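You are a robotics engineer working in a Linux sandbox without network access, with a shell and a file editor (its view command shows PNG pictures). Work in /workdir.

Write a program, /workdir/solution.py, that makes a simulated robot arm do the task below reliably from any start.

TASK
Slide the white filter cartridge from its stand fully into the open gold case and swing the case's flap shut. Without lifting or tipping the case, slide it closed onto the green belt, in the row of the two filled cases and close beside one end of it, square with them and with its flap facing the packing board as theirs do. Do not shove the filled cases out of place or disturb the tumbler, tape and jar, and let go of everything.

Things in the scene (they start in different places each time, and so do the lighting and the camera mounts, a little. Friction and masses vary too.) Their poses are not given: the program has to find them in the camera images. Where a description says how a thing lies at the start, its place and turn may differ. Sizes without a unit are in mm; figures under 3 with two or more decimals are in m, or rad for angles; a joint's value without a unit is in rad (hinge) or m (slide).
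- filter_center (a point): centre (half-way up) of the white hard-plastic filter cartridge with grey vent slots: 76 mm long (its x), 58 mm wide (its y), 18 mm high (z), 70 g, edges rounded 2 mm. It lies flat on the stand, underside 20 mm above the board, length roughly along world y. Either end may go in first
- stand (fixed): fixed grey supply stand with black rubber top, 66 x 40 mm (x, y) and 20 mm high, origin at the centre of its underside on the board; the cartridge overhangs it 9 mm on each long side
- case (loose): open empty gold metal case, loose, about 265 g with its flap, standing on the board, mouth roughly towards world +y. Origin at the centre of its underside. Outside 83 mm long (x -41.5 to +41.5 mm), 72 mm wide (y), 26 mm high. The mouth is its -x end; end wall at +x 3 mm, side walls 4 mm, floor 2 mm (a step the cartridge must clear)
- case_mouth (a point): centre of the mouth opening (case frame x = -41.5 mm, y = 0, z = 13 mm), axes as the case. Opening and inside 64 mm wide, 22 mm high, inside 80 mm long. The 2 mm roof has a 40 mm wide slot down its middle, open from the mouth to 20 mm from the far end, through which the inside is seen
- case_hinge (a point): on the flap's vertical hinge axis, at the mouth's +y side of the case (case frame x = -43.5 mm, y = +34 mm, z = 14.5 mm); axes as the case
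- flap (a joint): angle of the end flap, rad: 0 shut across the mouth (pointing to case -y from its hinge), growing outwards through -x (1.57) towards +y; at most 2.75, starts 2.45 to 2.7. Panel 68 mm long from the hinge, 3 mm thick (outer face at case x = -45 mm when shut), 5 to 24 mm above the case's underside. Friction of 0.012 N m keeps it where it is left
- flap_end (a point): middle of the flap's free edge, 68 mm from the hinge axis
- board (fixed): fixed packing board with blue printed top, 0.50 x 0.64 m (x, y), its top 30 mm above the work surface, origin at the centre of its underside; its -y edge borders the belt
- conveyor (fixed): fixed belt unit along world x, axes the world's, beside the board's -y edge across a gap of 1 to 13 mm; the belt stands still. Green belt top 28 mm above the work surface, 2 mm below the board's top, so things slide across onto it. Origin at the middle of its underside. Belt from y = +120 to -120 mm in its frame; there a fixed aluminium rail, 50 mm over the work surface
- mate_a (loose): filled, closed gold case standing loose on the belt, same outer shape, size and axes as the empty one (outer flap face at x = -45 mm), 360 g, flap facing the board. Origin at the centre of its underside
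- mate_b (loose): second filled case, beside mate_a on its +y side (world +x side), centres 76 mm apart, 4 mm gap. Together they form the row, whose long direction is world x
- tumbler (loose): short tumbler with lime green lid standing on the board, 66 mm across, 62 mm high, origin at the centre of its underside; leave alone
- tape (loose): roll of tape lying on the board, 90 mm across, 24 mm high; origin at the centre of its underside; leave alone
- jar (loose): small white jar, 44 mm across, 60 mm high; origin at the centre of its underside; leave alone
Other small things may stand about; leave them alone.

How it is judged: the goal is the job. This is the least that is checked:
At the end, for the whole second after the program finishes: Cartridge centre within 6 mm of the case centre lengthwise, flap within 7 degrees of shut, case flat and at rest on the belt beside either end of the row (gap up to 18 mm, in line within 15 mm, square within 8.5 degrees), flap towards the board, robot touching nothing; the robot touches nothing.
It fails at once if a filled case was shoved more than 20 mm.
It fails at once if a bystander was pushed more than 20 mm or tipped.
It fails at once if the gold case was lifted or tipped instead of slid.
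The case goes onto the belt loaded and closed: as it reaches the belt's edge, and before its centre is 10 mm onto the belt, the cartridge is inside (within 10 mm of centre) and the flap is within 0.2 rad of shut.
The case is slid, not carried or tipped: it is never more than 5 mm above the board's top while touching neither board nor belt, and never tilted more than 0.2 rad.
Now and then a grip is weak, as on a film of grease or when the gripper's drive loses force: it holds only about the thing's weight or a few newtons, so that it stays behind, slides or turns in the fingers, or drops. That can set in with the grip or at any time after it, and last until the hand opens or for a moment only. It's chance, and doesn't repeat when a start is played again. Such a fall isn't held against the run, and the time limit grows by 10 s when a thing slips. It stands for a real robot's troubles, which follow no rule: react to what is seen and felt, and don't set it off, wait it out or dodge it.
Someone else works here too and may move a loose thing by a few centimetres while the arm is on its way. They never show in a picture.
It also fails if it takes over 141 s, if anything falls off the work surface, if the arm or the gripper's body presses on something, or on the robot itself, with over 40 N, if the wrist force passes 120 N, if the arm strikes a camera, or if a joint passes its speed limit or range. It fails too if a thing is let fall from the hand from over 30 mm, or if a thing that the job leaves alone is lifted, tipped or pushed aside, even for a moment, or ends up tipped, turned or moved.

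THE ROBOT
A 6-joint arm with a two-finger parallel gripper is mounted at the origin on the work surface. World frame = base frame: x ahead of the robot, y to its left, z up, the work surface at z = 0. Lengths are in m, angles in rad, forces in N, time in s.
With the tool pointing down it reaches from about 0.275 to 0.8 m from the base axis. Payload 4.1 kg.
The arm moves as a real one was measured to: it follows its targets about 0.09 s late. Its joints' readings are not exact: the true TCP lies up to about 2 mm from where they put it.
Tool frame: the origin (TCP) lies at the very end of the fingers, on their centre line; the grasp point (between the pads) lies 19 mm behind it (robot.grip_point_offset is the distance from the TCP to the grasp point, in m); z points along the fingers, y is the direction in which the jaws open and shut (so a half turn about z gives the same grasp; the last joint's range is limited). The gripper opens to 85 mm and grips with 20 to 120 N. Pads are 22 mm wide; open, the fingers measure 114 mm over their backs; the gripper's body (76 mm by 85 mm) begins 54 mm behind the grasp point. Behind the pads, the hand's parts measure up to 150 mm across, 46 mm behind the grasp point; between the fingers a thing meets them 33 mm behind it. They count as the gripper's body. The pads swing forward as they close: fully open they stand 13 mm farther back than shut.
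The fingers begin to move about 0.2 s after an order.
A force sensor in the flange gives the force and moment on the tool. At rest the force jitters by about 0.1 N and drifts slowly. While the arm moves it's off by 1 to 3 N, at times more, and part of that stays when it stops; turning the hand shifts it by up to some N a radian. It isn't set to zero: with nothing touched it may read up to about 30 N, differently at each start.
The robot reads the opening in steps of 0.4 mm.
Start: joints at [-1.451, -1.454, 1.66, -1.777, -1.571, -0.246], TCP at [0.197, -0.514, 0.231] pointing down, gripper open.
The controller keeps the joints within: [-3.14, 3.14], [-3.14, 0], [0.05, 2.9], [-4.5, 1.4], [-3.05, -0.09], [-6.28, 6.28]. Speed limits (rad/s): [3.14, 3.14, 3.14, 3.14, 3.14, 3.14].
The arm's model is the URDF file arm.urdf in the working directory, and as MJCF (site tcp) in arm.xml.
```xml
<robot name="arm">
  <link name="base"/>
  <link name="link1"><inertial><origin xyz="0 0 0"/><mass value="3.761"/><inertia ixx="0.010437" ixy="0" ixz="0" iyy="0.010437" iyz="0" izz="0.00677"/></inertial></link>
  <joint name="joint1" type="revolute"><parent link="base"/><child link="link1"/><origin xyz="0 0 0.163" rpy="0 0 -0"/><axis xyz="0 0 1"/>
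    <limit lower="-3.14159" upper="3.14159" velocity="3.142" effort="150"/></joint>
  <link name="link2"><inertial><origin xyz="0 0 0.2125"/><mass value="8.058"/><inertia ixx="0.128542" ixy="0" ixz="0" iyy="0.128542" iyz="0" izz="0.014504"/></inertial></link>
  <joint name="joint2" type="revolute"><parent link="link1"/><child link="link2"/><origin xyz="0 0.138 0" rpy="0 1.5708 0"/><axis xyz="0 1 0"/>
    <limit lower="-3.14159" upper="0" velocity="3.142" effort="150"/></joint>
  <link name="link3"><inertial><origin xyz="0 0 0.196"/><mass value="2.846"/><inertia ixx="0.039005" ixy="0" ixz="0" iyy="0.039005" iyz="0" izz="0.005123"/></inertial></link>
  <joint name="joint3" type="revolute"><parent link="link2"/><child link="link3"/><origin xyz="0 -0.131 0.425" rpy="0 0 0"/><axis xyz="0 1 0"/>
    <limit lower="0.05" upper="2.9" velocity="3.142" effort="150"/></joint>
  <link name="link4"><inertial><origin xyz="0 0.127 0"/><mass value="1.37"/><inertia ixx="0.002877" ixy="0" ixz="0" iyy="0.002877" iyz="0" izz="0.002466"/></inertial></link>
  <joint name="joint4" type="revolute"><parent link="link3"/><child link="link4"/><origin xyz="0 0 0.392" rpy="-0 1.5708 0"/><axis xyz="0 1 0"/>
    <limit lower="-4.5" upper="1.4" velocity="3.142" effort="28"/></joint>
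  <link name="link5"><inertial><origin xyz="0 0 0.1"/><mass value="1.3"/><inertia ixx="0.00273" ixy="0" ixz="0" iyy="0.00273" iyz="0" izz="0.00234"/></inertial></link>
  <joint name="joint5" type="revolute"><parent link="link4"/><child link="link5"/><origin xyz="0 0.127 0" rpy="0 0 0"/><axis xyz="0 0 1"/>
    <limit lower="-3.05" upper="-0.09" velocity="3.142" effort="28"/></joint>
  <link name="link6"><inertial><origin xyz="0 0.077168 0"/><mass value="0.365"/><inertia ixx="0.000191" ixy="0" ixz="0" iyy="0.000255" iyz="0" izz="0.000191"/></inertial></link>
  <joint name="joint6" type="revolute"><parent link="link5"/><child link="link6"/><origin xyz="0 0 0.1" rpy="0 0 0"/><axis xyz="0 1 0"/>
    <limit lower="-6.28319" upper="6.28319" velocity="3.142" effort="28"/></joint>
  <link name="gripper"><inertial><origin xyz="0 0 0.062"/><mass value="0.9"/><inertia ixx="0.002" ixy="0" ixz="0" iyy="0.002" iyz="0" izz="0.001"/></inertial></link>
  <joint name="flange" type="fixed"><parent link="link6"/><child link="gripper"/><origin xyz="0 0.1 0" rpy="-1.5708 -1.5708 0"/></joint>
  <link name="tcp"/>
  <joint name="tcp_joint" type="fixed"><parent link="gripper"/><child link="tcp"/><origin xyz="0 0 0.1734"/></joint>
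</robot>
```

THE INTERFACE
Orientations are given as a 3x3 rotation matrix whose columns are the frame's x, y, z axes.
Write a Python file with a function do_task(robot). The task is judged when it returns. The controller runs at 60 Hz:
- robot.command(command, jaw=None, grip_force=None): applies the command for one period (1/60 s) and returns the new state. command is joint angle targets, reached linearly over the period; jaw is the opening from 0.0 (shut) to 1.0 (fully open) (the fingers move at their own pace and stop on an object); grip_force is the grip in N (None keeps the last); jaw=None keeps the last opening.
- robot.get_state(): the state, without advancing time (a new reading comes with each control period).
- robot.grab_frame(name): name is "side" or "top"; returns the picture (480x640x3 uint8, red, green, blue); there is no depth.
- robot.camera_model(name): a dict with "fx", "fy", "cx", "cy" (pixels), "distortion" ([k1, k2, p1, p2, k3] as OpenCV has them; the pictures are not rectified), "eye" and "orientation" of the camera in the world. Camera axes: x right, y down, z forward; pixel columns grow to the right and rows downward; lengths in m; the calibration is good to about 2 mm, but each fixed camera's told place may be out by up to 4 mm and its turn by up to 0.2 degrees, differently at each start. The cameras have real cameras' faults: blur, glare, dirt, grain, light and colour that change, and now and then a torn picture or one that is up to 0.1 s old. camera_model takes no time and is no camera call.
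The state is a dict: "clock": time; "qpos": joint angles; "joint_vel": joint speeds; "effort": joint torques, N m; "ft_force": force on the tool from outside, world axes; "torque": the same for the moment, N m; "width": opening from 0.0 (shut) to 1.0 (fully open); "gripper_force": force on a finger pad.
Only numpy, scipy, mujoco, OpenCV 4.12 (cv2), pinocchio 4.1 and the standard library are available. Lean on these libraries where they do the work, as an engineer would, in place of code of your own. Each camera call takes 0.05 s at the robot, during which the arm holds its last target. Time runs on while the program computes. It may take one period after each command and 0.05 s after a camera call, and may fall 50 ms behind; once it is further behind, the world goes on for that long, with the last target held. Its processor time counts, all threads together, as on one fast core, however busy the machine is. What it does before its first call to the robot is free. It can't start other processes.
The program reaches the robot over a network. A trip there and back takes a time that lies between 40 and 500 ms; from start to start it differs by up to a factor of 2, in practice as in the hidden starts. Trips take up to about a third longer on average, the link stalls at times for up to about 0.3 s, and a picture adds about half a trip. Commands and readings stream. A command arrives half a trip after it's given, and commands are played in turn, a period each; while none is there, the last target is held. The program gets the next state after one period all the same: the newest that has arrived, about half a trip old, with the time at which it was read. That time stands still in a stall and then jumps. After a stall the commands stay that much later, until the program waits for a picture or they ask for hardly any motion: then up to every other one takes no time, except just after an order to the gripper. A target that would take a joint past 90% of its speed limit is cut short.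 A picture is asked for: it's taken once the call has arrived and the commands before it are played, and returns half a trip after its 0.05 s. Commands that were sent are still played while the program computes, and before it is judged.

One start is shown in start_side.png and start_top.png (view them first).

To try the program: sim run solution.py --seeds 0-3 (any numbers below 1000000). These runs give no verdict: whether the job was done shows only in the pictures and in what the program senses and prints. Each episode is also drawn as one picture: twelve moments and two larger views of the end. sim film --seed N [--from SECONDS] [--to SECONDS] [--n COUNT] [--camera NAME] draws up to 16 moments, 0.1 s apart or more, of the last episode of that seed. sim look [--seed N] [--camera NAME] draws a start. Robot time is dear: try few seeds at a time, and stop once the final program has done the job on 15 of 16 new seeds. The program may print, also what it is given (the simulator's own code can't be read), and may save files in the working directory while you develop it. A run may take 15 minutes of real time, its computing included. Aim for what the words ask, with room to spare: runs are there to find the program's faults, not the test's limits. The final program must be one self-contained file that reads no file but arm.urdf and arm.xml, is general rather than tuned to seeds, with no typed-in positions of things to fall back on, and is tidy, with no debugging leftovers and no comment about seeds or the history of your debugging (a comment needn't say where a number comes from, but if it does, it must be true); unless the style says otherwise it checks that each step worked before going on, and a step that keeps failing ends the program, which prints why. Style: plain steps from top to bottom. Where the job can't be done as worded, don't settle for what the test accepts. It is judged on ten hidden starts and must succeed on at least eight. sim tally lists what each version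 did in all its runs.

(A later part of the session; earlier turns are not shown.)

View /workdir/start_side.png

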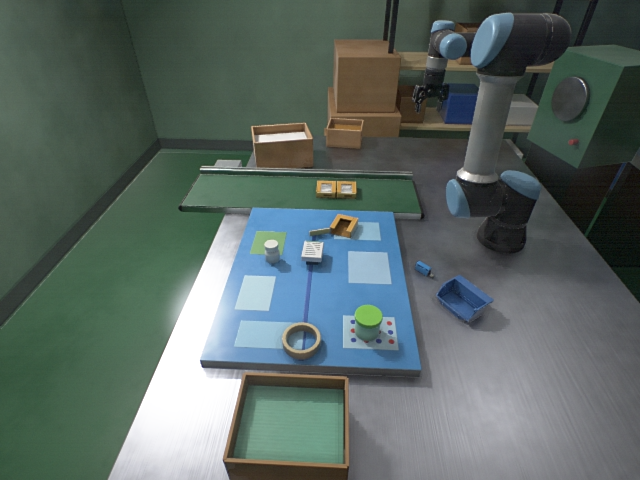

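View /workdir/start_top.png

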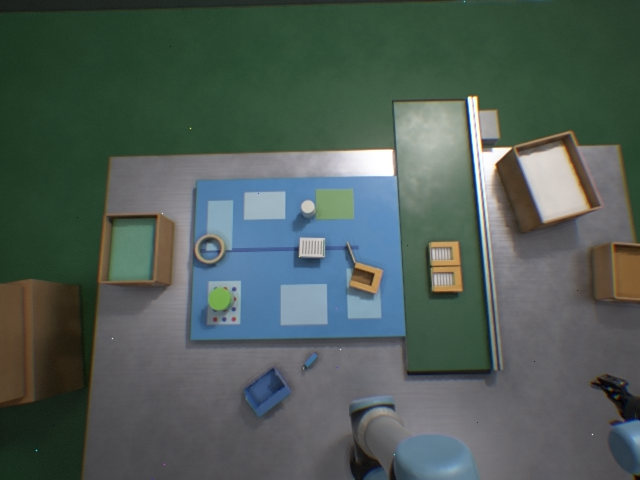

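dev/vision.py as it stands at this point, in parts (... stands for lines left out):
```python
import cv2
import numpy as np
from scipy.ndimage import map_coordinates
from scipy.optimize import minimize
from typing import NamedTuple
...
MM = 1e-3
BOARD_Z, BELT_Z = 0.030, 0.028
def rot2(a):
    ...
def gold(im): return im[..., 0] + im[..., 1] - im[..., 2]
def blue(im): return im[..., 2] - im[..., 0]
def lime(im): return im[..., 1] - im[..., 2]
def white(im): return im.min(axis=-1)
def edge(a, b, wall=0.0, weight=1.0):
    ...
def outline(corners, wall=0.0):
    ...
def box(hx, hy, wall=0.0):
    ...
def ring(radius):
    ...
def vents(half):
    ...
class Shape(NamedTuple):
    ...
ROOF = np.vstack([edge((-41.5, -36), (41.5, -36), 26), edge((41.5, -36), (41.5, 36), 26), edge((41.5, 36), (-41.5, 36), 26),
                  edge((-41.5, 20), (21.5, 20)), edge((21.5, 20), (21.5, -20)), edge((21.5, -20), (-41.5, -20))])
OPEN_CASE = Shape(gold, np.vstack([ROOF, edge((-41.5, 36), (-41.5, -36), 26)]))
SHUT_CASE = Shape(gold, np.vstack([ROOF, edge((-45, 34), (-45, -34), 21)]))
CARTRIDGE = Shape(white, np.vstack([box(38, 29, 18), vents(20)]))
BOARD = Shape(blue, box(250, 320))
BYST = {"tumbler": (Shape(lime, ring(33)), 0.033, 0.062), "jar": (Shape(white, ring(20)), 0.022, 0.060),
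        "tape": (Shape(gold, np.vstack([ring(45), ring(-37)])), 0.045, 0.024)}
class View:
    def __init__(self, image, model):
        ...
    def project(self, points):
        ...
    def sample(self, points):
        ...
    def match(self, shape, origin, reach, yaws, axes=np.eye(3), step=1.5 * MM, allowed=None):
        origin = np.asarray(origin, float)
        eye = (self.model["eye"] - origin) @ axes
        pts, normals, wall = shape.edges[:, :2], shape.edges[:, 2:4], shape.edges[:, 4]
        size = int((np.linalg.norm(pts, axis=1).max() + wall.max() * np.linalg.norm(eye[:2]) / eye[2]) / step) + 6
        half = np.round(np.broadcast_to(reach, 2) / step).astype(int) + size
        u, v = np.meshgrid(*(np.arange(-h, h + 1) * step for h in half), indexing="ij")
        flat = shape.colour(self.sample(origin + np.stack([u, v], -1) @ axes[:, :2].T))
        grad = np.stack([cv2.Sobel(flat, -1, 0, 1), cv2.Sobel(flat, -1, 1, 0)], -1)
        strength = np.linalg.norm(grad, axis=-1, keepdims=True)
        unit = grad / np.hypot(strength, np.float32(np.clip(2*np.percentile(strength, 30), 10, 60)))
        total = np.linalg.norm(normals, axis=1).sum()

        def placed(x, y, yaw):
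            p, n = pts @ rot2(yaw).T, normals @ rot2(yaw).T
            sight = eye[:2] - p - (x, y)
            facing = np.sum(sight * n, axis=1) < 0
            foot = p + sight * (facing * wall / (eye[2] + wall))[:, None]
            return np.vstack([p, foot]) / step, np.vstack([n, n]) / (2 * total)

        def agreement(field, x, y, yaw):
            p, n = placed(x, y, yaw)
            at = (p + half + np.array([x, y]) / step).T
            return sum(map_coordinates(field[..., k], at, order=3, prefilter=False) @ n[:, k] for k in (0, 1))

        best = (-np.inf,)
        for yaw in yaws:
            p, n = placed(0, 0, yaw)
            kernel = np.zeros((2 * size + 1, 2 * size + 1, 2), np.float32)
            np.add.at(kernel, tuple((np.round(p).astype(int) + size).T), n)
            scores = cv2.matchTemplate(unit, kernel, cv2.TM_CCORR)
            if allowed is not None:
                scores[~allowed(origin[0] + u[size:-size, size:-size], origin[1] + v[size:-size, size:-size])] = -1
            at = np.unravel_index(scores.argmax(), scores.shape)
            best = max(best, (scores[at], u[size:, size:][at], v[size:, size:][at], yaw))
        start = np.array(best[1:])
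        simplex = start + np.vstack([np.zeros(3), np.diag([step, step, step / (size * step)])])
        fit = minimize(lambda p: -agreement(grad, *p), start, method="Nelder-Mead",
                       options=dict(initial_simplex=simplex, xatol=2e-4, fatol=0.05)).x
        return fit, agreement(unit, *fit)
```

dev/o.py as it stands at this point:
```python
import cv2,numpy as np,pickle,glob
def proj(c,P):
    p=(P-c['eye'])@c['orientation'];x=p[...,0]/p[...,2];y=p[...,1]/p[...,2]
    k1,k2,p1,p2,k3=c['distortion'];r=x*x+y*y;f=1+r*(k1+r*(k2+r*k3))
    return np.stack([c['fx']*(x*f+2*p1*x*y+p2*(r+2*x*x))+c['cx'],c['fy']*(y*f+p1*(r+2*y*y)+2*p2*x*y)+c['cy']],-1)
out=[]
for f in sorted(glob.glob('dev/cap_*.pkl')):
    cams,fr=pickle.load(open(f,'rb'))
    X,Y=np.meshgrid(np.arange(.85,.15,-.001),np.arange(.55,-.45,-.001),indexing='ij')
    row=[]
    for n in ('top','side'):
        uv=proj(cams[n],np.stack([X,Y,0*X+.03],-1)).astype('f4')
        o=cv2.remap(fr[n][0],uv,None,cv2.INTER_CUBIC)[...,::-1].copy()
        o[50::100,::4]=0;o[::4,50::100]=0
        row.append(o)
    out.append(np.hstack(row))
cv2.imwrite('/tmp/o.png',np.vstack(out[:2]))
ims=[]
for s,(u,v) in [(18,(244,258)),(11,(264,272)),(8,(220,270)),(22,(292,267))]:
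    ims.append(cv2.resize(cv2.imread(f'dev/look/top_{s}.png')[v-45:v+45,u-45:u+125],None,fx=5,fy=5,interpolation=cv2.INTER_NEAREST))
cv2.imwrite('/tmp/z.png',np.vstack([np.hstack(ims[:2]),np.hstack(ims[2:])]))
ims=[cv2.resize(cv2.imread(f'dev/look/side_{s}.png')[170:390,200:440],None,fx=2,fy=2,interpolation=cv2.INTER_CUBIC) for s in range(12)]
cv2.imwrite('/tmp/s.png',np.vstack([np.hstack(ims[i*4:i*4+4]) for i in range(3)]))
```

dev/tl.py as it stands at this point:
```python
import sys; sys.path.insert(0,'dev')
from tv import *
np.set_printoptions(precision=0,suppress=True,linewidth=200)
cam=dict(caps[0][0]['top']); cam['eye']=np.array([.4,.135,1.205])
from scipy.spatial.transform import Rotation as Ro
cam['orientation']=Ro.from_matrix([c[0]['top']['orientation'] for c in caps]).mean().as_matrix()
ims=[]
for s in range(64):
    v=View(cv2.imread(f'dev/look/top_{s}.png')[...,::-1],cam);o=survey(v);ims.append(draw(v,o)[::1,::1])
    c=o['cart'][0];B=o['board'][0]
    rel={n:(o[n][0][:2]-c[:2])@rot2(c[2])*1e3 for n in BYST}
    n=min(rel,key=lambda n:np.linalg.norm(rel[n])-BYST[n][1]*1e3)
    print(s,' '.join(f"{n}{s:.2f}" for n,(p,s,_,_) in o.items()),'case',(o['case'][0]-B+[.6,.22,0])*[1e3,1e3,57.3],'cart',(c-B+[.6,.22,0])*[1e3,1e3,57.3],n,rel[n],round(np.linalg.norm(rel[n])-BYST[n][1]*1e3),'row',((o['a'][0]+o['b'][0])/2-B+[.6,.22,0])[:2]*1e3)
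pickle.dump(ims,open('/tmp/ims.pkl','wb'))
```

```bash
cd /workdir; cat > solution.py <<'E'
"""Load the filter cartridge into the gold case, shut the flap and slide the case into the row.

The steps are listed in do_task at the end of the file. Each one acts, looks at the result and
tries again if need be. Lengths are in m, heights count from the board's top, and a pose is
(x, y, yaw) as the top camera sees it; Arm.offset turns that into the arm's own coordinates.
"""
from typing import Callable, NamedTuple

import cv2
import mujoco
import numpy as np
from scipy.ndimage import map_coordinates
from scipy.optimize import minimize
from scipy.spatial.transform import Rotation

cv2.setNumThreads(1)

MM = 1e-3
RATE = 60
TRIES = 5

# The things.
BOARD_TOP = 30 * MM
BOARD_HALF = np.array([250, 320]) * MM
BELT_Z = -2 * MM
BELT_WIDTH = 240 * MM
STAND_HALF = np.array([33, 20]) * MM
STAND_HEIGHT = 20 * MM
CARTRIDGE_HALF = np.array([38, 29]) * MM
CARTRIDGE_HEIGHT = 18 * MM
CASE_HALF = np.array([41.5, 36]) * MM
CASE_HEIGHT = 26 * MM
CASE_FLOOR = 2 * MM
FLAP_FACE = 45 * MM
FLAP_TOP = 24 * MM
FLAP_MAX = 2.75
HINGE = np.array([-43.5, 34]) * MM
HOME = 0.5 * MM                 # cartridge centre in the case frame when it meets the end wall
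SQUARE = -np.pi / 2             # yaw of a case whose flap faces the board

# The hand.
FULL_OPENING = 85 * MM
PAD_HALF = 11 * MM
FINGER_BACK = 22 * MM           # room a finger and its links need behind the pad's face
SENSOR_TO_TCP = 0.2734
MAX_REACH = 0.77

# The plan.
PARK = (0.27, -0.14)            # where the arm hides nothing from the cameras
TRAVEL_Z = 120 * MM
PUSH_Z = 7 * MM
GRIP_BEHIND = 18 * MM           # the cartridge is held this far behind its centre
PICK_OPENING = 72 * MM
FORK_OPENING = 36 * MM          # two fingertips this far apart push the case straight
STAND_OFF = 10 * MM
START_DEPTH = 27 * MM           # how far the cartridge enters while it is still held
LANE_GAP = 14 * MM              # gap to the row while the case slides in beside it
FINAL_GAP = 5 * MM


class StepFailed(Exception):
    """The job cannot go on."""


class Setback(Exception):
    """One try went wrong; look again and retry."""


class Blocked(Setback):
    """The hand met something and has backed off."""

    def __init__(self, force, moment):
        super().__init__(f"the hand met something ({np.linalg.norm(force):.0f} N)")
        self.force, self.moment = force, moment


# ---------------------------------------------------------------- plane geometry

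def rot(angle):
    c, s = np.cos(angle), np.sin(angle)
    return np.array([[c, -s], [s, c]])


def wrap(angle, period=2 * np.pi):
    return (angle + period / 2) % period - period / 2


def points_of(pose, local):
    """World coordinates of points given in the frame of pose."""
    return pose[:2] + np.asarray(local) @ rot(pose[2]).T


def shifted(pose, x=0.0, y=0.0, turn=0.0):
    return np.array([*points_of(pose, (x, y)), pose[2] + turn])


def relative(pose, frame):
    return np.array([*(pose[:2] - frame[:2]) @ rot(frame[2]), wrap(pose[2] - frame[2])])


def clearance(points, discs):
    """Distance from each point to the nearest of the discs (x, y, radius)."""
    discs = np.asarray(discs)
    return (np.linalg.norm(points[..., None, :] - discs[:, :2], axis=-1) - discs[:, 2]).min(axis=-1)


def tip_rise(opening):
    """How far the fingertips stand above the TCP at this opening."""
    return 57.2 * MM - np.sqrt((57.5 * MM) ** 2 - (opening / 2 - 5.6 * MM) ** 2)


# ---------------------------------------------------------------- shapes to look for

def gold(rgb):
    return rgb[..., 0] + rgb[..., 1] - rgb[..., 2]


def warm(rgb):
    return rgb[..., 0] - rgb[..., 2]


def blue(rgb):
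    return rgb[..., 2] - rgb[..., 0]


def lime(rgb):
    return rgb[..., 1] - rgb[..., 2]


def white(rgb):
    return rgb.min(axis=-1)


class Shape(NamedTuple):
    """A thing's top face. Each row of edges is a point, the weighted direction in which the
    colour grows there, and the height of the wall below that point."""
    colour: Callable
    edges: np.ndarray


def line(*corners, wall=0, weight=1.0):
    """Edge points along corners given in mm, with the stronger colour on the left."""
    rows = []
    for a, b in zip(np.array(corners[:-1], float), np.array(corners[1:], float)):
        length = np.linalg.norm(b - a)
        count = int(length / 2)
        normal = rot(np.pi / 2) @ (b - a) / length * weight
        rows += [[*(a + (b - a) * (i + 0.5) / count) * MM, *normal, wall * MM] for i in range(count)]
    return np.array(rows)


def rectangle(x, y, wall=0):
    return line((-x, -y), (x, -y), (x, y), (-x, y), (-x, -y), wall=wall)


def circle(radius, inward=1):
    angles = np.linspace(0, 2 * np.pi, 48, endpoint=False)
    out = np.c_[np.cos(angles), np.sin(angles)]
    return np.c_[radius * MM * out, -inward * out, np.zeros(48)]


def vents(centres):
    return np.vstack([line((x + side * 2, side * 18), (x + side * 2, -side * 18), weight=0.4)
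                      for x in centres for side in (-1, 1)])


ROOF = np.vstack([line((-41.5, -36), (41.5, -36), (41.5, 36), (-41.5, 36), wall=26),
                  line((-41.5, 20), (21.5, 20), (21.5, -20), (-41.5, -20))])
EMPTY_CASE = Shape(gold, np.vstack([ROOF, line((-41.5, 36), (-41.5, -36), wall=26)]))
ANY_CASE = Shape(gold, ROOF)
FLAP = Shape(warm, np.vstack([line((14, -2), (66, -2), wall=19), line((66, 2), (14, 2), wall=19)]))
CARTRIDGE = Shape(white, np.vstack([rectangle(38, 29, wall=18), vents(range(-27, 28, 9))]))
CARTRIDGE_IN_SLOT = Shape(white, np.vstack([line((-38, 18), (-38, -18), weight=2.5),
                                            vents(range(-27, 19, 9))]))
BOARD = Shape(blue, rectangle(250, 320))
BYSTANDERS = {  # shape, radius, height
    "tumbler": (Shape(lime, circle(33)), 33 * MM, 62 * MM),
    "jar": (Shape(white, circle(20)), 22 * MM, 60 * MM),
    "tape": (Shape(gold, np.vstack([circle(45), circle(37, inward=-1)])), 45 * MM, 24 * MM),
}


# ---------------------------------------------------------------- pictures

class View:
    """One picture and the model of the camera that took it."""

    def __init__(self, robot, name):
        self.model = robot.camera_model(name)
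        self.image = robot.grab_frame(name).astype(np.float32)

    def project(self, points):
        m = self.model
        x, y, depth = np.moveaxis((points - m["eye"]) @ m["orientation"], -1, 0)
        x, y = x / depth, y / depth
        k1, k2, p1, p2, k3 = m["distortion"]
        r = x * x + y * y
        radial = 1 + r * (k1 + r * (k2 + r * k3))
        u = x * radial + 2 * p1 * x * y + p2 * (r + 2 * x * x)
        v = y * radial + 2 * p2 * x * y + p1 * (r + 2 * y * y)
        return np.stack([m["fx"] * u + m["cx"], m["fy"] * v + m["cy"]], axis=-1)

    def rectify(self, frame, z, half, step):
        """The level plane at height z, half cells each way around frame: colours and places."""
        grid = np.stack(np.meshgrid(*(np.arange(-h, h + 1) * step for h in half), indexing="ij"), -1)
        places = points_of(frame, grid)
        pixels = self.project(np.insert(places, 2, BOARD_TOP + z, axis=-1)).astype(np.float32)
        return cv2.remap(self.image, pixels, None, cv2.INTER_CUBIC, borderMode=cv2.BORDER_REPLICATE), places

    def find(self, shape, guess, z, reach, turn=0.0, step=1.5 * MM, avoid=None):
        """Best pose of shape at height z within reach and turn of guess, outside the discs in avoid.

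        Also returns a score up to 1: how well the picture's edge directions agree with the shape's.
        """
        points, normals, wall = shape.edges[:, :2], shape.edges[:, 2:4], shape.edges[:, 4]
        eye = (self.model["eye"][:2] - guess[:2]) @ rot(guess[2])
        eye_height = self.model["eye"][2] - BOARD_TOP - z
        radius = np.linalg.norm(points, axis=1).max()
        size = int((radius + wall.max() * np.linalg.norm(eye) / eye_height) / step) + 6
        half = np.round(np.broadcast_to(reach, 2) / step).astype(int) + size
        rgb, places = self.rectify(guess, z, half, step)
        colour = shape.colour(rgb)
        gradient = np.stack([cv2.Sobel(colour, -1, 0, 1), cv2.Sobel(colour, -1, 1, 0)], axis=-1)
        strength = np.linalg.norm(gradient, axis=-1, keepdims=True)
        grain = np.float32(np.clip(2 * np.percentile(strength, 30), 10, 60))
        direction = gradient / np.hypot(strength, grain)
        total = 2 * np.linalg.norm(normals, axis=1).sum()

        def outline(x, y, yaw):
            """Edge cells and normals. A wall that faces the camera shows its foot as well."""
            p, n = points @ rot(yaw).T, normals @ rot(yaw).T
            sight = eye - p - (x, y)
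            facing = np.sum(sight * n, axis=1) < 0
            foot = p + sight * (facing * wall / (eye_height + wall))[:, None]
            return (np.vstack([p, foot]) + (x, y)) / step, np.vstack([n, n]) / total

        def agreement(field, pose):
            cells, n = outline(*pose)
            return sum(map_coordinates(field[..., k], (cells + half).T, prefilter=False) @ n[:, k]
                       for k in (0, 1))

        barred = avoid is not None and clearance(places[size:-size, size:-size], avoid) < 0
        candidates = []
        for yaw in np.linspace(-turn, turn, 2 * int(np.ceil(turn / 0.08)) + 1):
            cells, n = outline(0, 0, yaw)
            kernel = np.zeros((2 * size + 1, 2 * size + 1, 2), np.float32)
            np.add.at(kernel, tuple((np.round(cells).astype(int) + size).T), n)
            scores = np.where(barred, -1, cv2.matchTemplate(direction, kernel, cv2.TM_CCORR))
            cell = np.unravel_index(scores.argmax(), scores.shape)
            candidates.append((scores[cell], *(cell - half + size) * step, yaw))
        start = np.array(max(candidates)[1:])
        simplex = start + np.vstack([np.zeros(3), np.diag([step, step, step / radius])])
        fit = minimize(lambda pose: -agreement(gradient, pose), start, method="Nelder-Mead",
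                       options={"initial_simplex": simplex, "xatol": 2e-4, "fatol": 0.05}).x
        return shifted(guess, *fit), agreement(direction, fit)

    def shift_since(self, earlier, colour, pose, z):
        """How far the patch around pose has moved since an earlier picture of the same camera."""
        step, patch, reach = 2 * MM, 24, 30
        before = colour(earlier.rectify(pose, z, (patch, patch), step)[0])
        now = colour(self.rectify(pose, z, (patch + reach, patch + reach), step)[0])
        scores = cv2.matchTemplate(now, before, cv2.TM_CCOEFF_NORMED)
        return np.linalg.norm(np.subtract(cv2.minMaxLoc(scores)[3], reach)) * step


class Scene:
    """Where everything was last seen."""

    def __init__(self, robot):
        self.robot = robot
        self.top = self.side = None
        self.board = self.stand = self.side_shift = None
        self.case = self.mates = self.bystanders = None
        self.cartridge = self.cartridge_z = None
        self.in_case = None     # cartridge centre along the case, once its nose is in the mouth
        self.flap = None

    @property
    def belt_edge(self):
        return self.board[1] - BOARD_HALF[1]

    def look(self):
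        """Measure everything afresh. The arm must be out of the way."""
        for _ in range(TRIES):
            self.top, self.side = View(self.robot, "top"), View(self.robot, "side")
            try:
                if self.board is None:
                    self.find_board()
                self.find_case()
                self.find_mates()
                self.find_cartridge()
                self.find_bystanders()
                return
            except Setback as setback:
                trouble = setback
        raise StepFailed(f"looking at the scene: {trouble}")

    def locate(self, name, shape, guess, z, reach, least=0.55, **search):
        """Search the top picture widely, then fit again right at the place found."""
        pose, _ = self.top.find(shape, guess, z, reach, step=2 * MM, **search)
        pose, score = self.top.find(shape, pose, z, 1.5 * MM)
        if score < least:
            raise Setback(f"the {name} cannot be made out")
        return pose

    def find_board(self):
        rgb, places = self.top.rectify(np.array([MAX_REACH * 0.75, 0, 0]), 0, (40, 70), 10 * MM)
        blueness = blue(rgb)
        guess = np.array([*np.median(places[blueness > np.percentile(blueness, 95) / 2], axis=0), 0])
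        board, score = self.top.find(BOARD, guess, 0, 0.1, step=3 * MM)
        from_side, side_score = self.side.find(BOARD, board, 0, 20 * MM, step=3 * MM)
        if min(score, side_score) < 0.5:
            raise Setback("the board cannot be made out")
        self.board = np.array([*board[:2], 0])
        self.side_shift = from_side[:2] - board[:2]

    def find_case(self):
        shape = EMPTY_CASE if self.in_case is None else ANY_CASE
        if self.case is None:
            guess = np.array([*self.board[:2], SQUARE])
            self.case = self.locate("case", shape, guess, CASE_HEIGHT, BOARD_HALF[::-1], turn=1.0)
        else:
            z = CASE_HEIGHT + (BELT_Z if self.case[1] < self.belt_edge else 0)
            others = [(*mate[:2], 55 * MM) for mate in self.mates] if self.mates else None
            self.case = self.locate("case", shape, self.case, z, 0.12, turn=0.8, avoid=others)
        flap, _ = self.top.find(FLAP, shifted(self.case, *HINGE, -np.pi / 2 - FLAP_MAX / 2), FLAP_TOP,
                                1.5 * MM, turn=FLAP_MAX / 2)
        self.flap = self.case[2] - np.pi / 2 - flap[2]

    def find_mates(self):
        belt = np.array([self.board[0], self.belt_edge - BELT_WIDTH / 2, SQUARE])
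        mates = []
        for _ in range(2):
            taken = [(*pose[:2], 55 * MM) for pose in [self.case, *mates]]
            mates.append(self.locate("row", ANY_CASE, belt, CASE_HEIGHT + BELT_Z,
                                     (BELT_WIDTH / 2, BOARD_HALF[0] + 0.05), avoid=taken))
        self.mates = sorted(mates, key=lambda pose: pose[0])

    def find_cartridge(self):
        if self.stand is None:
            guess = np.array([*self.board[:2], SQUARE])
            self.stand = self.locate("cartridge", CARTRIDGE, guess, STAND_HEIGHT + CARTRIDGE_HEIGHT,
                                     BOARD_HALF[::-1], least=0.5, turn=1.0)
        # First along the case's centre line, as far out as leaves the nose in the mouth.
        outermost = -CASE_HALF[0] - CARTRIDGE_HALF[0] + 8 * MM
        pose, score = self.top.find(CARTRIDGE_IN_SLOT, shifted(self.case, outermost / 2),
                                    CASE_FLOOR + CARTRIDGE_HEIGHT, (-outermost / 2 + 3 * MM, 3 * MM), turn=0.08)
        along = relative(pose, self.case)[0]
        if score > 0.55 and along > outermost:
            self.cartridge, self.cartridge_z, self.in_case = pose, CASE_FLOOR, along
            return
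        self.in_case = None
        guess = np.array([*self.board[:2], SQUARE])
        pose, _ = self.top.find(CARTRIDGE, guess, STAND_HEIGHT / 2 + CARTRIDGE_HEIGHT, BOARD_HALF[::-1],
                                turn=np.pi / 2, step=2 * MM)
        on_stand = np.all(np.abs(relative(pose, self.stand)[:2]) < STAND_HALF)
        self.cartridge_z = STAND_HEIGHT if on_stand else 0.0
        self.cartridge = self.locate("cartridge", CARTRIDGE, pose, self.cartridge_z + CARTRIDGE_HEIGHT,
                                     6 * MM, least=0.4)

    def find_bystanders(self):
        """Discs (x, y, radius). The bystanders matter only until the flap is shut."""
        if self.bystanders is None or self.in_case is None or self.flap > 0.2:
            self.bystanders = [
                (*self.top.find(shape, self.board, height, BOARD_HALF, step=2 * MM)[0][:2], radius)
                for shape, radius, height in BYSTANDERS.values()]

    def obstacles(self):
        """What the case and the fingers must keep clear of on the board."""
        return [*self.bystanders, (*self.stand[:2], np.linalg.norm(STAND_HALF))]

    def check_unmoved(self, name, colour, pose, z):
        """A last glance with the side camera, which still sees under the hand."""
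        if View(self.robot, "side").shift_since(self.side, colour, pose, z) > 7 * MM:
            raise Setback(f"the {name} has been moved")


# ---------------------------------------------------------------- the arm

class Arm:
    """Straight-line moves of the hand, whose pose is (x, y, yaw, height, backward lean)."""

    def __init__(self, robot):
        self.robot = robot
        self.model = mujoco.MjModel.from_xml_path("arm.xml")
        self.data = mujoco.MjData(self.model)
        self.state = robot.get_state()
        self.joints = np.array(self.state["qpos"])
        self.offset = np.zeros(2)
        self.opening = FULL_OPENING
        place, axes = self.forward(self.joints)
        self.pose = np.array([*place[:2], np.arctan2(axes[1, 0], axes[0, 0]), place[2] - BOARD_TOP, 0])

    def forward(self, joints):
        self.data.qpos[:] = joints
        mujoco.mj_kinematics(self.model, self.data)
        return self.data.site("tcp").xpos.copy(), self.data.site("tcp").xmat.reshape(3, 3).copy()

    def inverse(self, pose, joints):
        goal = np.array([*pose[:2] + self.offset, BOARD_TOP + pose[3]])
        goal_axes = Rotation.from_euler("ZY", [pose[2], -pose[4]]).as_matrix() * (1, -1, -1)
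        jacobian = np.zeros((6, 6))
        for _ in range(20):
            place, axes = self.forward(joints)
            error = np.r_[goal - place, Rotation.from_matrix(goal_axes @ axes.T).as_rotvec()]
            if np.abs(error).max() < 2e-5:
                if np.all((self.model.jnt_range[:, 0] < joints) & (joints < self.model.jnt_range[:, 1])):
                    return joints
                break
            mujoco.mj_comPos(self.model, self.data)
            mujoco.mj_jacSite(self.model, self.data, jacobian[:3], jacobian[3:], self.model.site("tcp").id)
            joints = joints + np.linalg.solve(jacobian, error)
        raise StepFailed(f"{np.round(goal, 3)} is out of reach")

    def shift_offset(self, change):
        """Correct the camera-to-arm offset without moving the hand."""
        self.offset = self.offset + change
        self.pose[:2] -= change

    def send(self, joints, grip_force=None):
        self.joints = joints
        self.state = self.robot.command(joints, self.opening / FULL_OPENING, grip_force)

    def hold(self, seconds):
        for _ in range(round(seconds * RATE)):
            self.send(self.joints)

    def arrived(self):
        return np.abs(self.state["qpos"] - self.joints).max() < 2e-4

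    def plan(self, poses, speed):
        """Joint targets, one per period, along a path through poses that starts and ends at rest."""
        path = [self.pose]
        for pose in poses:
            count = int(np.abs((pose - path[-1]) / (0.01, 0.01, 0.1, 0.01, 0.1)).max()) + 2
            path += list(np.linspace(path[-1], pose, count)[1:])
        joints = [self.joints]
        for pose in path[1:]:
            joints.append(self.inverse(pose, joints[-1]))
        seconds = np.maximum(np.linalg.norm(np.diff(path, axis=0)[:, [0, 1, 3]], axis=1) / speed,
                             np.abs(np.diff(joints, axis=0)).max(axis=1) / 1.8)
        knots = np.r_[0, np.cumsum(seconds + 1e-6)]
        ramp = np.hanning(int(np.clip(RATE * speed * 1.2, 10, 30)))
        rate = np.convolve(np.ones(int(knots[-1] * RATE) + 1), ramp)
        progress = np.cumsum(rate) / rate.sum() * knots[-1]
        return np.column_stack([np.interp(progress, knots, column) for column in np.transpose(joints)])

    def follow(self, poses, speed, max_force=None):
        """Move through poses. With max_force, feel the way to the very end and, on meeting
        something, go back to where the move began and raise Blocked."""
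        start, targets = self.pose, self.plan(poses, speed)
        rest_force, rest_moment = self.state["ft_force"], self.state["torque"]
        for tick in range(len(targets) + (2 * RATE if max_force else 0)):
            self.send(targets[min(tick, len(targets) - 1)])
            force = self.state["ft_force"] - rest_force
            if max_force and np.linalg.norm(force) > max_force:
                moment = self.state["torque"] - rest_moment
                self.pose = self.commanded_pose(start)
                self.follow([start], 0.08)
                raise Blocked(force, moment)
            if tick >= len(targets) and self.arrived():
                break
        self.pose = np.array(poses[-1])

    def commanded_pose(self, near):
        """The hand's pose at the last joint target, its yaw counted like that of near."""
        place, axes = self.forward(self.joints)
        yaw = near[2] + wrap(np.arctan2(axes[1, 0], axes[0, 0]) - near[2])
        return np.array([*place[:2] - self.offset, yaw, place[2] - BOARD_TOP, np.arcsin(axes[2, 0])])

    def move(self, to=None, z=None, lean=0.0, speed=0.3, max_force=None):
        goal = [*(self.pose[:3] if to is None else to), self.pose[3] if z is None else z, lean]
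        self.follow([np.array(goal)], speed, max_force)

    def travel(self, to, opening):
        """Rise clear of everything, then cross over while the jaws take their opening."""
        if self.pose[3] < TRAVEL_Z:
            self.move(z=TRAVEL_Z)
        self.opening = opening
        self.move(to, TRAVEL_Z, speed=0.45)

    def park(self):
        self.travel((*PARK, self.pose[2]), self.opening)
        self.hold(0.15)

    def lower(self, z, tops):
        """Go down to z, creeping while the fingertips pass the heights they could land on."""
        rise = tip_rise(self.opening)
        self.move(z=max(tops) + 3 * MM - rise, speed=0.2)
        self.move(z=min(tops) - 2.5 * MM - rise, speed=4.5 * MM, max_force=8)
        self.move(z=z, speed=0.05)

    @property
    def width(self):
        return self.state["width"] * FULL_OPENING

    def set_jaws(self, opening, grip_force=None):
        """Open or close and wait until the fingers have stopped."""
        self.opening, before, still = opening, self.width, 0
        for _ in range(2 * RATE):
            clock, width = self.state["clock"], self.width
            self.send(self.joints, grip_force)
            if self.state["clock"] > clock:
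                still = still + 1 if abs(self.width - width) < 0.3 * MM else 0
            if still >= 8 and (abs(self.width - before) > 1.5 * MM or abs(self.width - opening) < MM):
                return

    def grip(self, name, width, force):
        released = self.opening
        self.set_jaws(0.0, force)
        if abs(self.width - width) > 4 * MM:
            self.set_jaws(released)
            raise Setback(f"the fingers did not close on the {name}")


# ---------------------------------------------------------------- single actions

def reach_case(arm, scene, spot, opening, z, tops=(CASE_HEIGHT,), glance_z=TRAVEL_Z):
    """Bring the fingers down at spot, unless the case is no longer where it was seen."""
    arm.travel(spot, opening)
    arm.move(z=glance_z)
    scene.check_unmoved("case", gold, scene.case, CASE_HEIGHT)
    arm.lower(z, tops)


def drag_case(arm, scene, goal):
    """Hold the case by its sides and slide it to goal, pressed lightly on the surface."""
    surface = BELT_Z if scene.case[1] < scene.belt_edge - CASE_HALF[0] else 0.0
    try:
        reach_case(arm, scene, scene.case, FULL_OPENING, surface + 4 * MM, (surface + CASE_HEIGHT,),
                   glance_z=CASE_HEIGHT + 15 * MM)
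    except Blocked as blocked:
        # A finger that lands on the roof shows on which side of the hand the case really is.
        moment = blocked.moment - np.cross((0, 0, -SENSOR_TO_TCP), blocked.force)
        along, across = rot(scene.case[2]).T
        arm.shift_offset(np.sign(moment[:2] @ along) * 5 * MM * across)
        raise
    arm.grip("case", 2 * CASE_HALF[1], 20)
    try:
        arm.move(goal, arm.pose[3] - 0.1 * MM, speed=0.08, max_force=30)
    finally:
        arm.set_jaws(FULL_OPENING)
    scene.case = goal


def push_case(arm, scene, heading, face, goal, surface):
    """Push the case with two fingertips along heading until its centre is level with goal.

    face is the distance from the case's centre to the face that is pushed.
    """
    centre = np.array([*scene.case[:2], heading])
    touch = shifted(centre, -face - PAD_HALF)
    distance = relative(goal, centre)[0]
    reach_case(arm, scene, shifted(touch, -STAND_OFF), FORK_OPENING, PUSH_Z + surface,
               (FLAP_TOP + surface, CASE_HEIGHT + surface))
    arm.move(shifted(touch, min(distance, 3 * MM)), speed=0.025)
    arm.move(shifted(touch, distance), speed=0.05, max_force=15)
    arm.move(shifted(touch, distance - 5 * MM), speed=0.05)
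    scene.case = np.array([*shifted(centre, distance)[:2], scene.case[2]])


def choose_grip(scene):
    """The cartridge's pose with its x towards the end that goes in first."""
    forwards = np.array([*scene.cartridge[:2], SQUARE + wrap(scene.cartridge[2] - SQUARE, np.pi)])
    backwards = shifted(forwards, turn=np.pi)
    back = PICK_OPENING / 2 + FINGER_BACK
    fingers = [(x - GRIP_BEHIND, side * y) for x in (-14 * MM, 0, 14 * MM)
               for y in (PICK_OPENING / 2, back) for side in (-1, 1)]
    room = [clearance(points_of(pose, fingers), scene.bystanders).min() for pose in (forwards, backwards)]
    if max(room) < 0:
        raise StepFailed("there is no room for the fingers beside the cartridge")
    return forwards if room[0] > min(room[1], 12 * MM) - 1 * MM else backwards


def pick_cartridge(arm, scene):
    """Grip the cartridge by its long sides; returns how far the TCP is above its underside."""
    top = scene.cartridge_z + CARTRIDGE_HEIGHT
    z = max(scene.cartridge_z - 1 * MM, 2.5 * MM)
    arm.travel(shifted(choose_grip(scene), -GRIP_BEHIND), PICK_OPENING)
    arm.move(z=top + 25 * MM)
    scene.check_unmoved("cartridge", white, scene.cartridge, top)
    arm.lower(z, (top,))
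    arm.grip("cartridge", 2 * CARTRIDGE_HALF[1], 40)
    return z - scene.cartridge_z


def entry_pose(case):
    """Where the hand is when the held cartridge's nose is just short of the mouth."""
    return shifted(case, -CASE_HALF[0] - STAND_OFF - CARTRIDGE_HALF[0] - GRIP_BEHIND)


def carry_cartridge(arm, scene, grip_z):
    """Bring the cartridge before the mouth, no higher than the way there demands."""
    if np.linalg.norm(scene.cartridge[:2] - scene.case[:2]) < 95 * MM:
        arm.move(shifted(arm.pose[:3], -STAND_OFF), arm.pose[3] + 1 * MM, speed=0.05)
    entry = entry_pose(scene.case)
    way = np.linspace(arm.pose[:2], entry[:2], 20)
    heights = [height for disc, (_, _, height) in zip(scene.bystanders, BYSTANDERS.values())
               if clearance(way, [disc]).min() < 80 * MM]
    arm.move(z=grip_z + max([CASE_HEIGHT, *heights]) + 8 * MM, speed=0.08)
    arm.move(entry, speed=0.2)


def check_held(arm, scene, grip_z):
    """Make sure that the cartridge still sits in the fingers as it was gripped."""
    arm.hold(0.15)
    expected = shifted(arm.pose[:3], GRIP_BEHIND)
    expected[:2] += scene.side_shift
    top = arm.pose[3] - grip_z + CARTRIDGE_HEIGHT
    pose, score = View(arm.robot, "side").find(CARTRIDGE, expected, top, 25 * MM, turn=0.08)
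    along, across, _ = relative(pose, expected)
    if abs(arm.width - 2 * CARTRIDGE_HALF[1]) > 4 * MM:
        raise Setback("the cartridge has left the fingers")
    if score < 0.35 or abs(along) > 12 * MM or abs(across) > 7 * MM:
        raise Setback("the cartridge has slipped in the fingers")


def insert_cartridge(arm, scene, grip_z):
    """Look at the case once more, then slide the held cartridge's nose into the mouth."""
    arm.move(z=max(arm.pose[3], 40 * MM), lean=0.65)
    arm.hold(0.15)
    scene.top = View(arm.robot, "top")
    arm.move(z=grip_z + CASE_HEIGHT + 8 * MM)
    seen, score = scene.top.find(EMPTY_CASE, scene.case, CASE_HEIGHT, 60 * MM, turn=0.5)
    if score > 0.55 and np.linalg.norm(seen[:2] - scene.case[:2]) > 3 * MM:
        scene.case, _ = scene.top.find(EMPTY_CASE, seen, CASE_HEIGHT, 1.5 * MM)
        arm.move(entry_pose(scene.case), speed=0.1)
    check_held(arm, scene, grip_z)
    mid_height = grip_z + (CASE_HEIGHT - CARTRIDGE_HEIGHT) / 2
    inside = shifted(entry_pose(scene.case), STAND_OFF + START_DEPTH)
    arm.move(z=mid_height, speed=0.025, max_force=8)
    arm.move(inside, speed=0.03, max_force=10)
    arm.move(z=mid_height - 1 * MM, speed=0.02)
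    arm.set_jaws(2 * CARTRIDGE_HALF[1] + 8 * MM)


def put_down(arm, grip_z):
    """Lower whatever is left in the fingers until it meets the board, and let go."""
    if arm.width > 10 * MM:
        try:
            arm.move(z=grip_z + 2 * MM, speed=0.012, max_force=15)
        except Blocked:
            pass
    arm.set_jaws(PICK_OPENING)


# ---------------------------------------------------------------- places

def slot(scene, end, gap):
    """Pose of a case standing gap away from the row's near (0) or far (1) end."""
    mate = scene.mates[end]
    return np.array([mate[0] + (2 * end - 1) * (2 * CASE_HALF[1] + gap), mate[1], SQUARE])


def nearest_end(scene):
    return int(scene.case[0] > np.mean([mate[0] for mate in scene.mates]))


def work_room(scene, pose):
    """Clearance of the cartridge's way in and the flap's swing for a case at pose."""
    swing = np.linspace(0, np.pi, 10)
    points = np.vstack([HINGE + 75 * MM * np.c_[-np.sin(swing), -np.cos(swing)],
                        np.array([(-130, -29), (-130, 0), (-130, 29), (-120, -55), (-120, 55), (-80, -55)]) * MM])
    return clearance(points_of(pose, points), scene.obstacles()).min()


def choose_spot(scene):
    """A square pose on the board, in line with an end of the row, with room to work and to get there."""
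    body = np.array([(41, 36), (41, -36), (-41, 36), (-41, -36), (0, 60), (0, -60),
                     (-65, 60), (-87, 86), (-70, 97)]) * MM
    discs = scene.obstacles()
    if scene.in_case is None:
        discs.append((*scene.cartridge[:2], np.linalg.norm(CARTRIDGE_HALF)))
    options = []
    for end in (0, 1):
        lane = slot(scene, end, LANE_GAP)
        on_board = abs(lane[0] - scene.board[0]) < BOARD_HALF[0] - CASE_HALF[1] - 3 * MM
        if not on_board or np.hypot(lane[0] + 65 * MM, lane[1]) > MAX_REACH:
            continue
        for y in scene.belt_edge + np.arange(80, 131, 10) * MM:
            spot = np.array([lane[0], y, SQUARE])
            way = np.array([points_of(pose, body) for pose in np.linspace(scene.case, spot, 12)])
            on_way = clearance(way, discs).min(axis=1)
            room = min(work_room(scene, spot), on_way.min() + max(0, 15 * MM - on_way[0]))
            detour = 0.2 * abs(spot[0] - scene.case[0]) + abs(y - scene.belt_edge - 100 * MM)
            options.append((5 * min(room, 25 * MM) - detour, room, spot))
    if not options or max(option[1] for option in options) < 3 * MM:
        raise StepFailed("there is no free way to either end of the row")
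    return max(options, key=lambda option: option[0])[2]


def in_lane(scene):
    """Can the case be pushed straight in beside the row?"""
    end = nearest_end(scene)
    gap = (2 * end - 1) * (scene.case[0] - slot(scene, end, 0)[0])
    return 6 * MM < gap < 26 * MM and abs(wrap(scene.case[2] - SQUARE)) < 0.15


# ---------------------------------------------------------------- the steps

def until(done, action, what, arm, scene):
    """Act and look again until done() holds; give up after a few tries."""
    trouble = None
    for _ in range(TRIES):
        if done():
            return
        try:
            action()
            trouble = "it had no effect"
        except Setback as setback:
            trouble = setback
            print(f"{what}: {setback}")
        arm.park()
        scene.look()
    if not done():
        raise StepFailed(f"{what}: still not done after {TRIES} tries ({trouble})")


def line_up_case(arm, scene):
    """Slide the case to a roomy spot facing its place in the row.

    The fingers centre the case, so the next picture also tells the camera's sideways error.
    """
    left_at = []

    def slide():
        left_at.clear()
        spot = choose_spot(scene)
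        drag_case(arm, scene, spot)
        left_at.append(spot)

    def lined_up():
        if not left_at:
            return False
        along, across, turn = relative(scene.case, left_at[0])
        return abs(along) < 15 * MM and abs(across) < 10 * MM and abs(turn) < 0.06

    until(lined_up, slide, "lining up the case", arm, scene)
    arm.shift_offset(np.array([left_at[0][0] - scene.case[0], 0]))


def case_has_room(scene):
    return scene.case[1] > scene.belt_edge + 65 * MM and work_room(scene, scene.case) > 0


def start_cartridge(arm, scene):
    """Take the cartridge from wherever it lies and leave it with its nose in the case."""
    def attempt():
        if not case_has_room(scene):
            line_up_case(arm, scene)
        grip_z = pick_cartridge(arm, scene)
        try:
            carry_cartridge(arm, scene, grip_z)
            insert_cartridge(arm, scene, grip_z)
        except Setback:
            put_down(arm, grip_z)
            raise

    until(lambda: scene.in_case is not None, attempt, "starting the cartridge", arm, scene)


def seat_cartridge(arm, scene):
    """Push the cartridge in with shut fingers until it takes the case along a little.

    The case then stands against the fingers, which tells the camera's lengthwise error.
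    """
    pushes = []

    def push():
        pushes.clear()
        start_cartridge(arm, scene)
        if not case_has_room(scene):
            line_up_case(arm, scene)
        behind = CARTRIDGE_HALF[0] + PAD_HALF
        end = shifted(scene.case, HOME - behind + 7 * MM)
        start = np.array([*shifted(scene.cartridge, -behind - STAND_OFF - 3 * MM)[:2], end[2]])
        reach_case(arm, scene, start, 0.0, PUSH_Z, (CARTRIDGE_HEIGHT + CASE_FLOOR, FLAP_TOP))
        arm.move(end, speed=0.035, max_force=12)
        arm.move(shifted(end, -15 * MM), speed=0.08)
        pushes.append((scene.case, shifted(end, behind - HOME)))

    until(lambda: is_loaded(scene), push, "seating the cartridge", arm, scene)
    for before, expected in pushes:
        error = relative(expected, scene.case)[0]
        if abs(error) < 10 * MM:
            arm.shift_offset(rot(before[2]) @ (error, 0))


def is_loaded(scene):
    return scene.in_case is not None and scene.in_case > HOME - 3 * MM


def is_shut(scene):
    return abs(scene.flap) < 0.08


def shut_flap(arm, scene):
    """Sweep the flap shut with shut fingers that turn with it."""
    def sweep():
        hinge = shifted(scene.case, *HINGE)
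        arc = [shifted(shifted(hinge, turn=-angle), -PAD_HALF - 1.5 * MM, -48 * MM)
               for angle in np.linspace(FLAP_MAX + 0.17, -0.02, 40)]
        reach_case(arm, scene, arc[0], 0.0, PUSH_Z + 2 * MM, (FLAP_TOP,))
        arm.follow([np.array([*pose, arm.pose[3], 0]) for pose in arc], 0.05, max_force=12)
        arm.move(shifted(arc[-1], -6 * MM), speed=0.05)

    until(lambda: is_shut(scene), sweep, "shutting the flap", arm, scene)


def slide_to_row(arm, scene):
    """Push the closed case over the belt's edge to just short of the row."""
    def short_of_row():
        return shifted(slot(scene, nearest_end(scene), LANE_GAP), -CASE_HALF[0] - FLAP_FACE - STAND_OFF)

    def advance():
        if not (is_loaded(scene) and is_shut(scene)):
            raise StepFailed("the case is no longer loaded and shut")
        goal = short_of_row()
        if in_lane(scene):
            push_case(arm, scene, SQUARE, FLAP_FACE, goal, 0.0)
        else:
            drag_case(arm, scene, np.array([goal[0], max(scene.case[1], goal[1]), SQUARE]))

    until(lambda: in_lane(scene) and scene.case[1] < short_of_row()[1] + 15 * MM, advance,
          "sliding the case onto the belt", arm, scene)


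def join_row(arm, scene):
    """Push the case into line with the row, then sideways up to it."""
    end = nearest_end(scene)

    def errors():
        return relative(scene.case, slot(scene, end, FINAL_GAP))

    def placed():
        along, across, turn = errors()
        return abs(along) < 5 * MM and abs(across) < 4.5 * MM and abs(turn) < 0.06

    def nudge():
        along, across, _ = errors()
        goal = slot(scene, end, FINAL_GAP)
        if along < -5 * MM:
            push_case(arm, scene, SQUARE, FLAP_FACE, goal, 0.0)
        elif along > 5 * MM:
            push_case(arm, scene, SQUARE + np.pi, CASE_HALF[0], goal, BELT_Z)
        else:
            push_case(arm, scene, -np.pi * end, CASE_HALF[1], goal, BELT_Z)

    until(placed, nudge, "joining the row", arm, scene)
    if not (is_loaded(scene) and is_shut(scene)):
        raise StepFailed("the case is in the row but no longer looks loaded and shut")


def do_task(robot):
    arm, scene = Arm(robot), Scene(robot)
    try:
        scene.look()
        arm.shift_offset(scene.side_shift / 2)      # to begin with, trust both cameras alike
        line_up_case(arm, scene)
        start_cartridge(arm, scene)
        seat_cartridge(arm, scene)
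        shut_flap(arm, scene)
        slide_to_row(arm, scene)
        join_row(arm, scene)
        print("Done: the case is loaded, shut and in the row.")
    except StepFailed as failure:
        print(f"Stopped: {failure}")
E
cat > dev/wrap.py <<'E'


# ======== development recorder (not part of the solution)
import pickle as _pk, time as _tm, sys as _sys
_LOG = dict(pics=[], states=[], ev=[])
_R = [None]
def _say(*a):
    print(f"[{_R[0].get_state()['clock']:6.1f}]", *a)
def _f(p): return "(%.1f %.1f %.1f)" % (p[0]*1e3, p[1]*1e3, np.degrees(p[2]))
class _Proxy:
    def __init__(s, r): s.r = r
    def __getattr__(s, n): return getattr(s.r, n)
    def command(s, q, jaw=None, f=None):
        st = s.r.command(q, jaw, f); _LOG['states'].append((q, jaw, st)); return st
    def grab_frame(s, n):
        im = s.r.grab_frame(n); _LOG['pics'].append((s.r.get_state()['clock'], n, _sys._getframe(2).f_code.co_name, im)); return im
_look, _find, _shift, _so, _do = Scene.look, View.find, View.shift_since, Arm.shift_offset, do_task
_SC = {}
def _find2(self, shape, guess, z, reach, **k):
    p, s = _find(self, shape, guess, z, reach, **k)
    n = next((n for n in ('EMPTY_CASE','ANY_CASE','FLAP','CARTRIDGE','CARTRIDGE_IN_SLOT') if globals()[n] is shape), None)
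    who = _sys._getframe(1).f_code.co_name
    if who in ('check_held','insert_cartridge'): _say('   ', who, _f(relative(p, guess)), '%.2f' % s)
    elif n and not (who == 'locate' and 'step' in k): _SC.setdefault(n[:1]+n[-2:], []).append(round(float(s), 2))
    return p, s
def _look2(self):
    _SC.clear(); _look(self)
    _say('case', _f(self.case), 'flap %.2f' % self.flap, 'cart', _f(self.cartridge), 'in', None if self.in_case is None else round(self.in_case*1e3,1), 'row', *['(%.1f %.1f)' % (m[0]*1e3, m[1]*1e3) for m in self.mates], *[f'{k}{v}' for k, v in _SC.items()])
    _LOG['ev'].append((len(_LOG['pics']), {k: v for k, v in vars(self).items() if k not in ('robot','top','side')}))
def _shift2(self, *a):
    d = _shift(self, *a)
    if d > 2.1e-3: _say('    glance', round(d*1e3, 1))
    return d
def _so2(self, c): _so(self, c); _say('    offset', np.round(self.offset*1e3, 1))
Scene.look, View.find, View.shift_since, Arm.shift_offset = _look2, _find2, _shift2, _so2
def do_task(robot):
    _R[0] = robot; _LOG['cams'] = {n: robot.camera_model(n) for n in ('top', 'side')}
    try: _do(_Proxy(robot))
    finally:
        tag = '%d' % round(_LOG['cams']['top']['eye'] @ [1e7, 1e5, 1e3])
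        print('log', tag); _pk.dump(_LOG, open(f'/workdir/dev/logs/{tag}.pkl', 'wb'))
E
mkdir -p dev/logs; cat > dev/go.sh <<'E'
#!/bin/bash
cd /workdir; cat solution.py dev/wrap.py ${2:+dev/$2} > dev/rec.py; sim run dev/rec.py --seeds $1
E
chmod +x dev/go.sh
cat > dev/t2.py <<'E'
import sys,pickle,glob,time; sys.path.insert(0,'.')
from solution import *
from scipy.spatial.transform import Rotation as Ro
caps=[pickle.load(open(f,'rb')) for f in sorted(glob.glob('dev/cap_*.pkl'))]
cam=dict(caps[0][0]['top']); cam['eye']=np.array([.4,.135,1.205]); cam['orientation']=Ro.from_matrix([c[0]['top']['orientation'] for c in caps]).mean().as_matrix()
class Fake:
    def __init__(s,im): s.im=im
    def camera_model(s,n): return cam
    def grab_frame(s,n): return s.im
np.set_printoptions(precision=0,suppress=True,linewidth=200)
for s in range(int(sys.argv[1]) if len(sys.argv)>1 else 0,int(sys.argv[2]) if len(sys.argv)>2 else 64):
    sc=Scene(Fake(cv2.imread(f'dev/look/top_{s}.png')[...,::-1])); t=time.process_time()
    try:
        sc.look(); t=time.process_time()-t; sp=choose_spot(sc); g=choose_grip(sc)
        print(s,f'{t:.2f}s flap {sc.flap:.2f}',sc.in_case,sc.cartridge_z,'case',sc.case*[1e3,1e3,57.3],'spot',(sp-[0,sc.belt_edge,0])[:2]*1e3,'room %.0f'%(work_room(sc,sp)*1e3),'grip %.0f'%np.degrees(g[2]))
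    except StepFailed as e: print(s,'FAIL',e)
E
python3 dev/t2.py
```

```text
0 1.20s flap 2.49 None 0.02 case [532.  -1. -79.] spot [568. 100.] room 101 grip -95
1 1.16s flap 2.57 None 0.02 case [ 469.   38. -105.] spot [563. 100.] room 64 grip -97
2 1.17s flap 2.61 None 0.02 case [ 441.    0. -124.] spot [582. 100.] room 119 grip -106
3 1.21s flap 2.69 None 0.02 case [561. 102. -60.] spot [475. 100.] room 215 grip -86
4 1.23s flap 2.54 None 0.02 case [497. -14. -97.] spot [572. 100.] room 63 grip -98
5 1.20s flap 2.66 None 0.02 case [601.  75. -78.] spot [646. 100.] room 38 grip -130
6 1.27s flap 2.65 None 0.02 case [494. -12. -71.] spot [398. 100.] room 76 grip -119
7 1.19s flap 2.59 None 0.02 case [482. -46. -85.] spot [613.  90.] room 23 grip -80
8 1.20s flap 2.55 None 0.02 case [522.  23. -71.] spot [508. 100.] room 172 grip -65
9 1.12s flap 2.63 None 0.02 case [561.   9. -94.] spot [520. 100.] room 69 grip -64
10 1.16s flap 2.68 None 0.02 case [541.  75. -80.] spot [611. 100.] room 77 grip -91
11 1.15s flap 2.64 None 0.02 case [556.   2. -83.] spot [571. 100.] room 52 grip -77
12 1.14s flap 2.57 None 0.02 case [514. 119. -67.] spot [607. 100.] room 33 grip -108
13 1.16s flap 2.55 None 0.02 case [504.  65. -65.] spot [641. 100.] room 71 grip -85
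14 1.17s flap 2.58 None 0.02 case [473. 122. -80.] spot [548. 100.] room 147 grip -82
15 1.21s flap 2.68 None 0.02 case [ 557.  143. -100.] spot [582. 100.] room 82 grip -76
16 1.26s flap 2.69 None 0.02 case [504.  65. -76.] spot [399. 100.] room 159 grip -96
17 1.25s flap 2.46 None 0.02 case [509. -44. -96.] spot [407. 100.] room 245 grip -115
18 1.25s flap 2.44 None 0.02 case [599. 136. -62.] spot [597. 100.] room 89 grip -83
19 1.23s flap 2.60 None 0.02 case [533. -28. -94.] spot [570. 100.] room 64 grip -72
20 1.20s flap 2.65 None 0.02 case [521.  98. -90.] spot [459. 100.] room 176 grip -121
21 1.20s flap 2.63 None 0.02 case [579.  11. -77.] spot [579.  80.] room 15 grip -110
22 1.17s flap 2.65 None 0.02 case [486.  16. -77.] spot [489. 100.] room 74 grip -58
23 1.17s flap 2.56 None 0.02 case [634.  91. -79.] spot [602. 100.] room 50 grip -64
24 1.18s flap 2.59 None 0.02 case [480. 174. -56.] spot [433. 100.] room 194 grip -97
25 1.19s flap 2.59 None 0.02 case [ 565.   -8. -103.] spot [440. 100.] room 165 grip -78
26 1.20s flap 2.51 None 0.02 case [491. 152. -82.] spot [497. 100.] room 152 grip -66
27 FAIL there is no free way to either end of the row
28 1.20s flap 2.55 None 0.02 case [477. 120. -49.] spot [554. 100.] room 91 grip -126
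29 1.19s flap 2.50 None 0.02 case [580. 111. -66.] spot [389. 100.] room 182 grip -42
30 1.18s flap 2.66 None 0.02 case [ 514.   72. -104.] spot [467. 100.] room 162 grip -72
31 1.25s flap 2.48 None 0.02 case [ 520.  137. -111.] spot [417. 100.] room 107 grip -96
32 1.20s flap 2.57 None 0.02 case [487. 154. -66.] spot [424. 100.] room 113 grip -92
33 1.22s flap 2.64 None 0.02 case [555.  71. -92.] spot [640. 100.] room 54 grip 98
34 1.24s flap 2.70 None 0.02 case [554.  28. -64.] spot [474. 100.] room 31 grip -88
35 1.18s flap 2.46 None 0.02 case [416. 119. -95.] spot [561. 100.] room 68 grip -99
36 1.21s flap 2.52 None 0.02 case [469.  82. -89.] spot [418. 100.] room 210 grip -70
37 1.20s flap 2.50 None 0.02 case [582. 102. -66.] spot [495. 100.] room 105 grip -122
38 1.24s flap 2.59 None 0.02 case [422. 130. -87.] spot [492. 100.] room 190 grip -73
39 1.25s flap 2.58 None 0.02 case [607.  88. -86.] spot [649. 100.] room 53 grip -88
40 1.22s flap 2.53 None 0.02 case [ 456.  -28. -109.] spot [573. 100.] room 96 grip -111
41 1.19s flap 2.71 None 0.02 case [537. 170. -94.] spot [544. 100.] room 120 grip -119
42 1.17s flap 2.50 None 0.02 case [ 585.   31. -103.] spot [499. 100.] room 79 grip -72
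43 1.21s flap 2.46 None 0.02 case [ 608.  -41. -100.] spot [533. 100.] room 151 grip -96
44 1.21s flap 2.45 None 0.02 case [493. 141. -81.] spot [571. 100.] room 78 grip 82
45 1.18s flap 2.55 None 0.02 case [500. 143. -67.] spot [531. 100.] room 116 grip -97
46 1.18s flap 2.65 None 0.02 case [563. 192. -71.] spot [502. 100.] room 110 grip -113
47 1.22s flap 2.56 None 0.02 case [607.   2. -98.] spot [612. 100.] room 57 grip -127
48 1.22s flap 2.55 None 0.02 case [502.  83. -82.] spot [497. 100.] room 149 grip -116
49 1.19s flap 2.59 None 0.02 case [544. -46. -81.] spot [483. 100.] room 64 grip -122
50 1.25s flap 2.70 None 0.02 case [ 504.   64. -107.] spot [573. 100.] room 75 grip -62
51 1.24s flap 2.70 None 0.02 case [ 456.  135. -103.] spot [607. 100.] room 65 grip -78
52 1.23s flap 2.47 None 0.02 case [ 557.  -25. -106.] spot [557. 100.] room 82 grip -95
53 1.27s flap 2.65 None 0.02 case [601.  58. -79.] spot [582. 100.] room 66 grip -100
54 1.22s flap 2.55 None 0.02 case [555.  51. -92.] spot [479. 100.] room 180 grip -80
55 1.22s flap 2.70 None 0.02 case [ 523.  -28. -104.] spot [636. 100.] room 71 grip -109
56 1.21s flap 2.69 None 0.02 case [560. 139. -69.] spot [521. 100.] room 152 grip -71
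57 1.17s flap 2.61 None 0.02 case [593.   1. -90.] spot [658. 100.] room 67 grip -101
58 1.20s flap 2.59 None 0.02 case [432. 186. -73.] spot [597. 100.] room 77 grip -93
59 1.24s flap 2.48 None 0.02 case [608. 114. -65.] spot [656.  80.] room 34 grip -116
60 1.22s flap 2.60 None 0.02 case [482. 149. -74.] spot [581. 100.] room 88 grip -93
61 1.20s flap 2.57 None 0.02 case [533. 163. -65.] spot [491. 100.] room 171 grip -101
62 1.16s flap 2.56 None 0.02 case [607.  29. -91.] spot [645. 100.] room 27 grip -70
63 1.18s flap 2.53 None 0.02 case [522. -20. -89.] spot [456. 100.] room 164 grip -64
```

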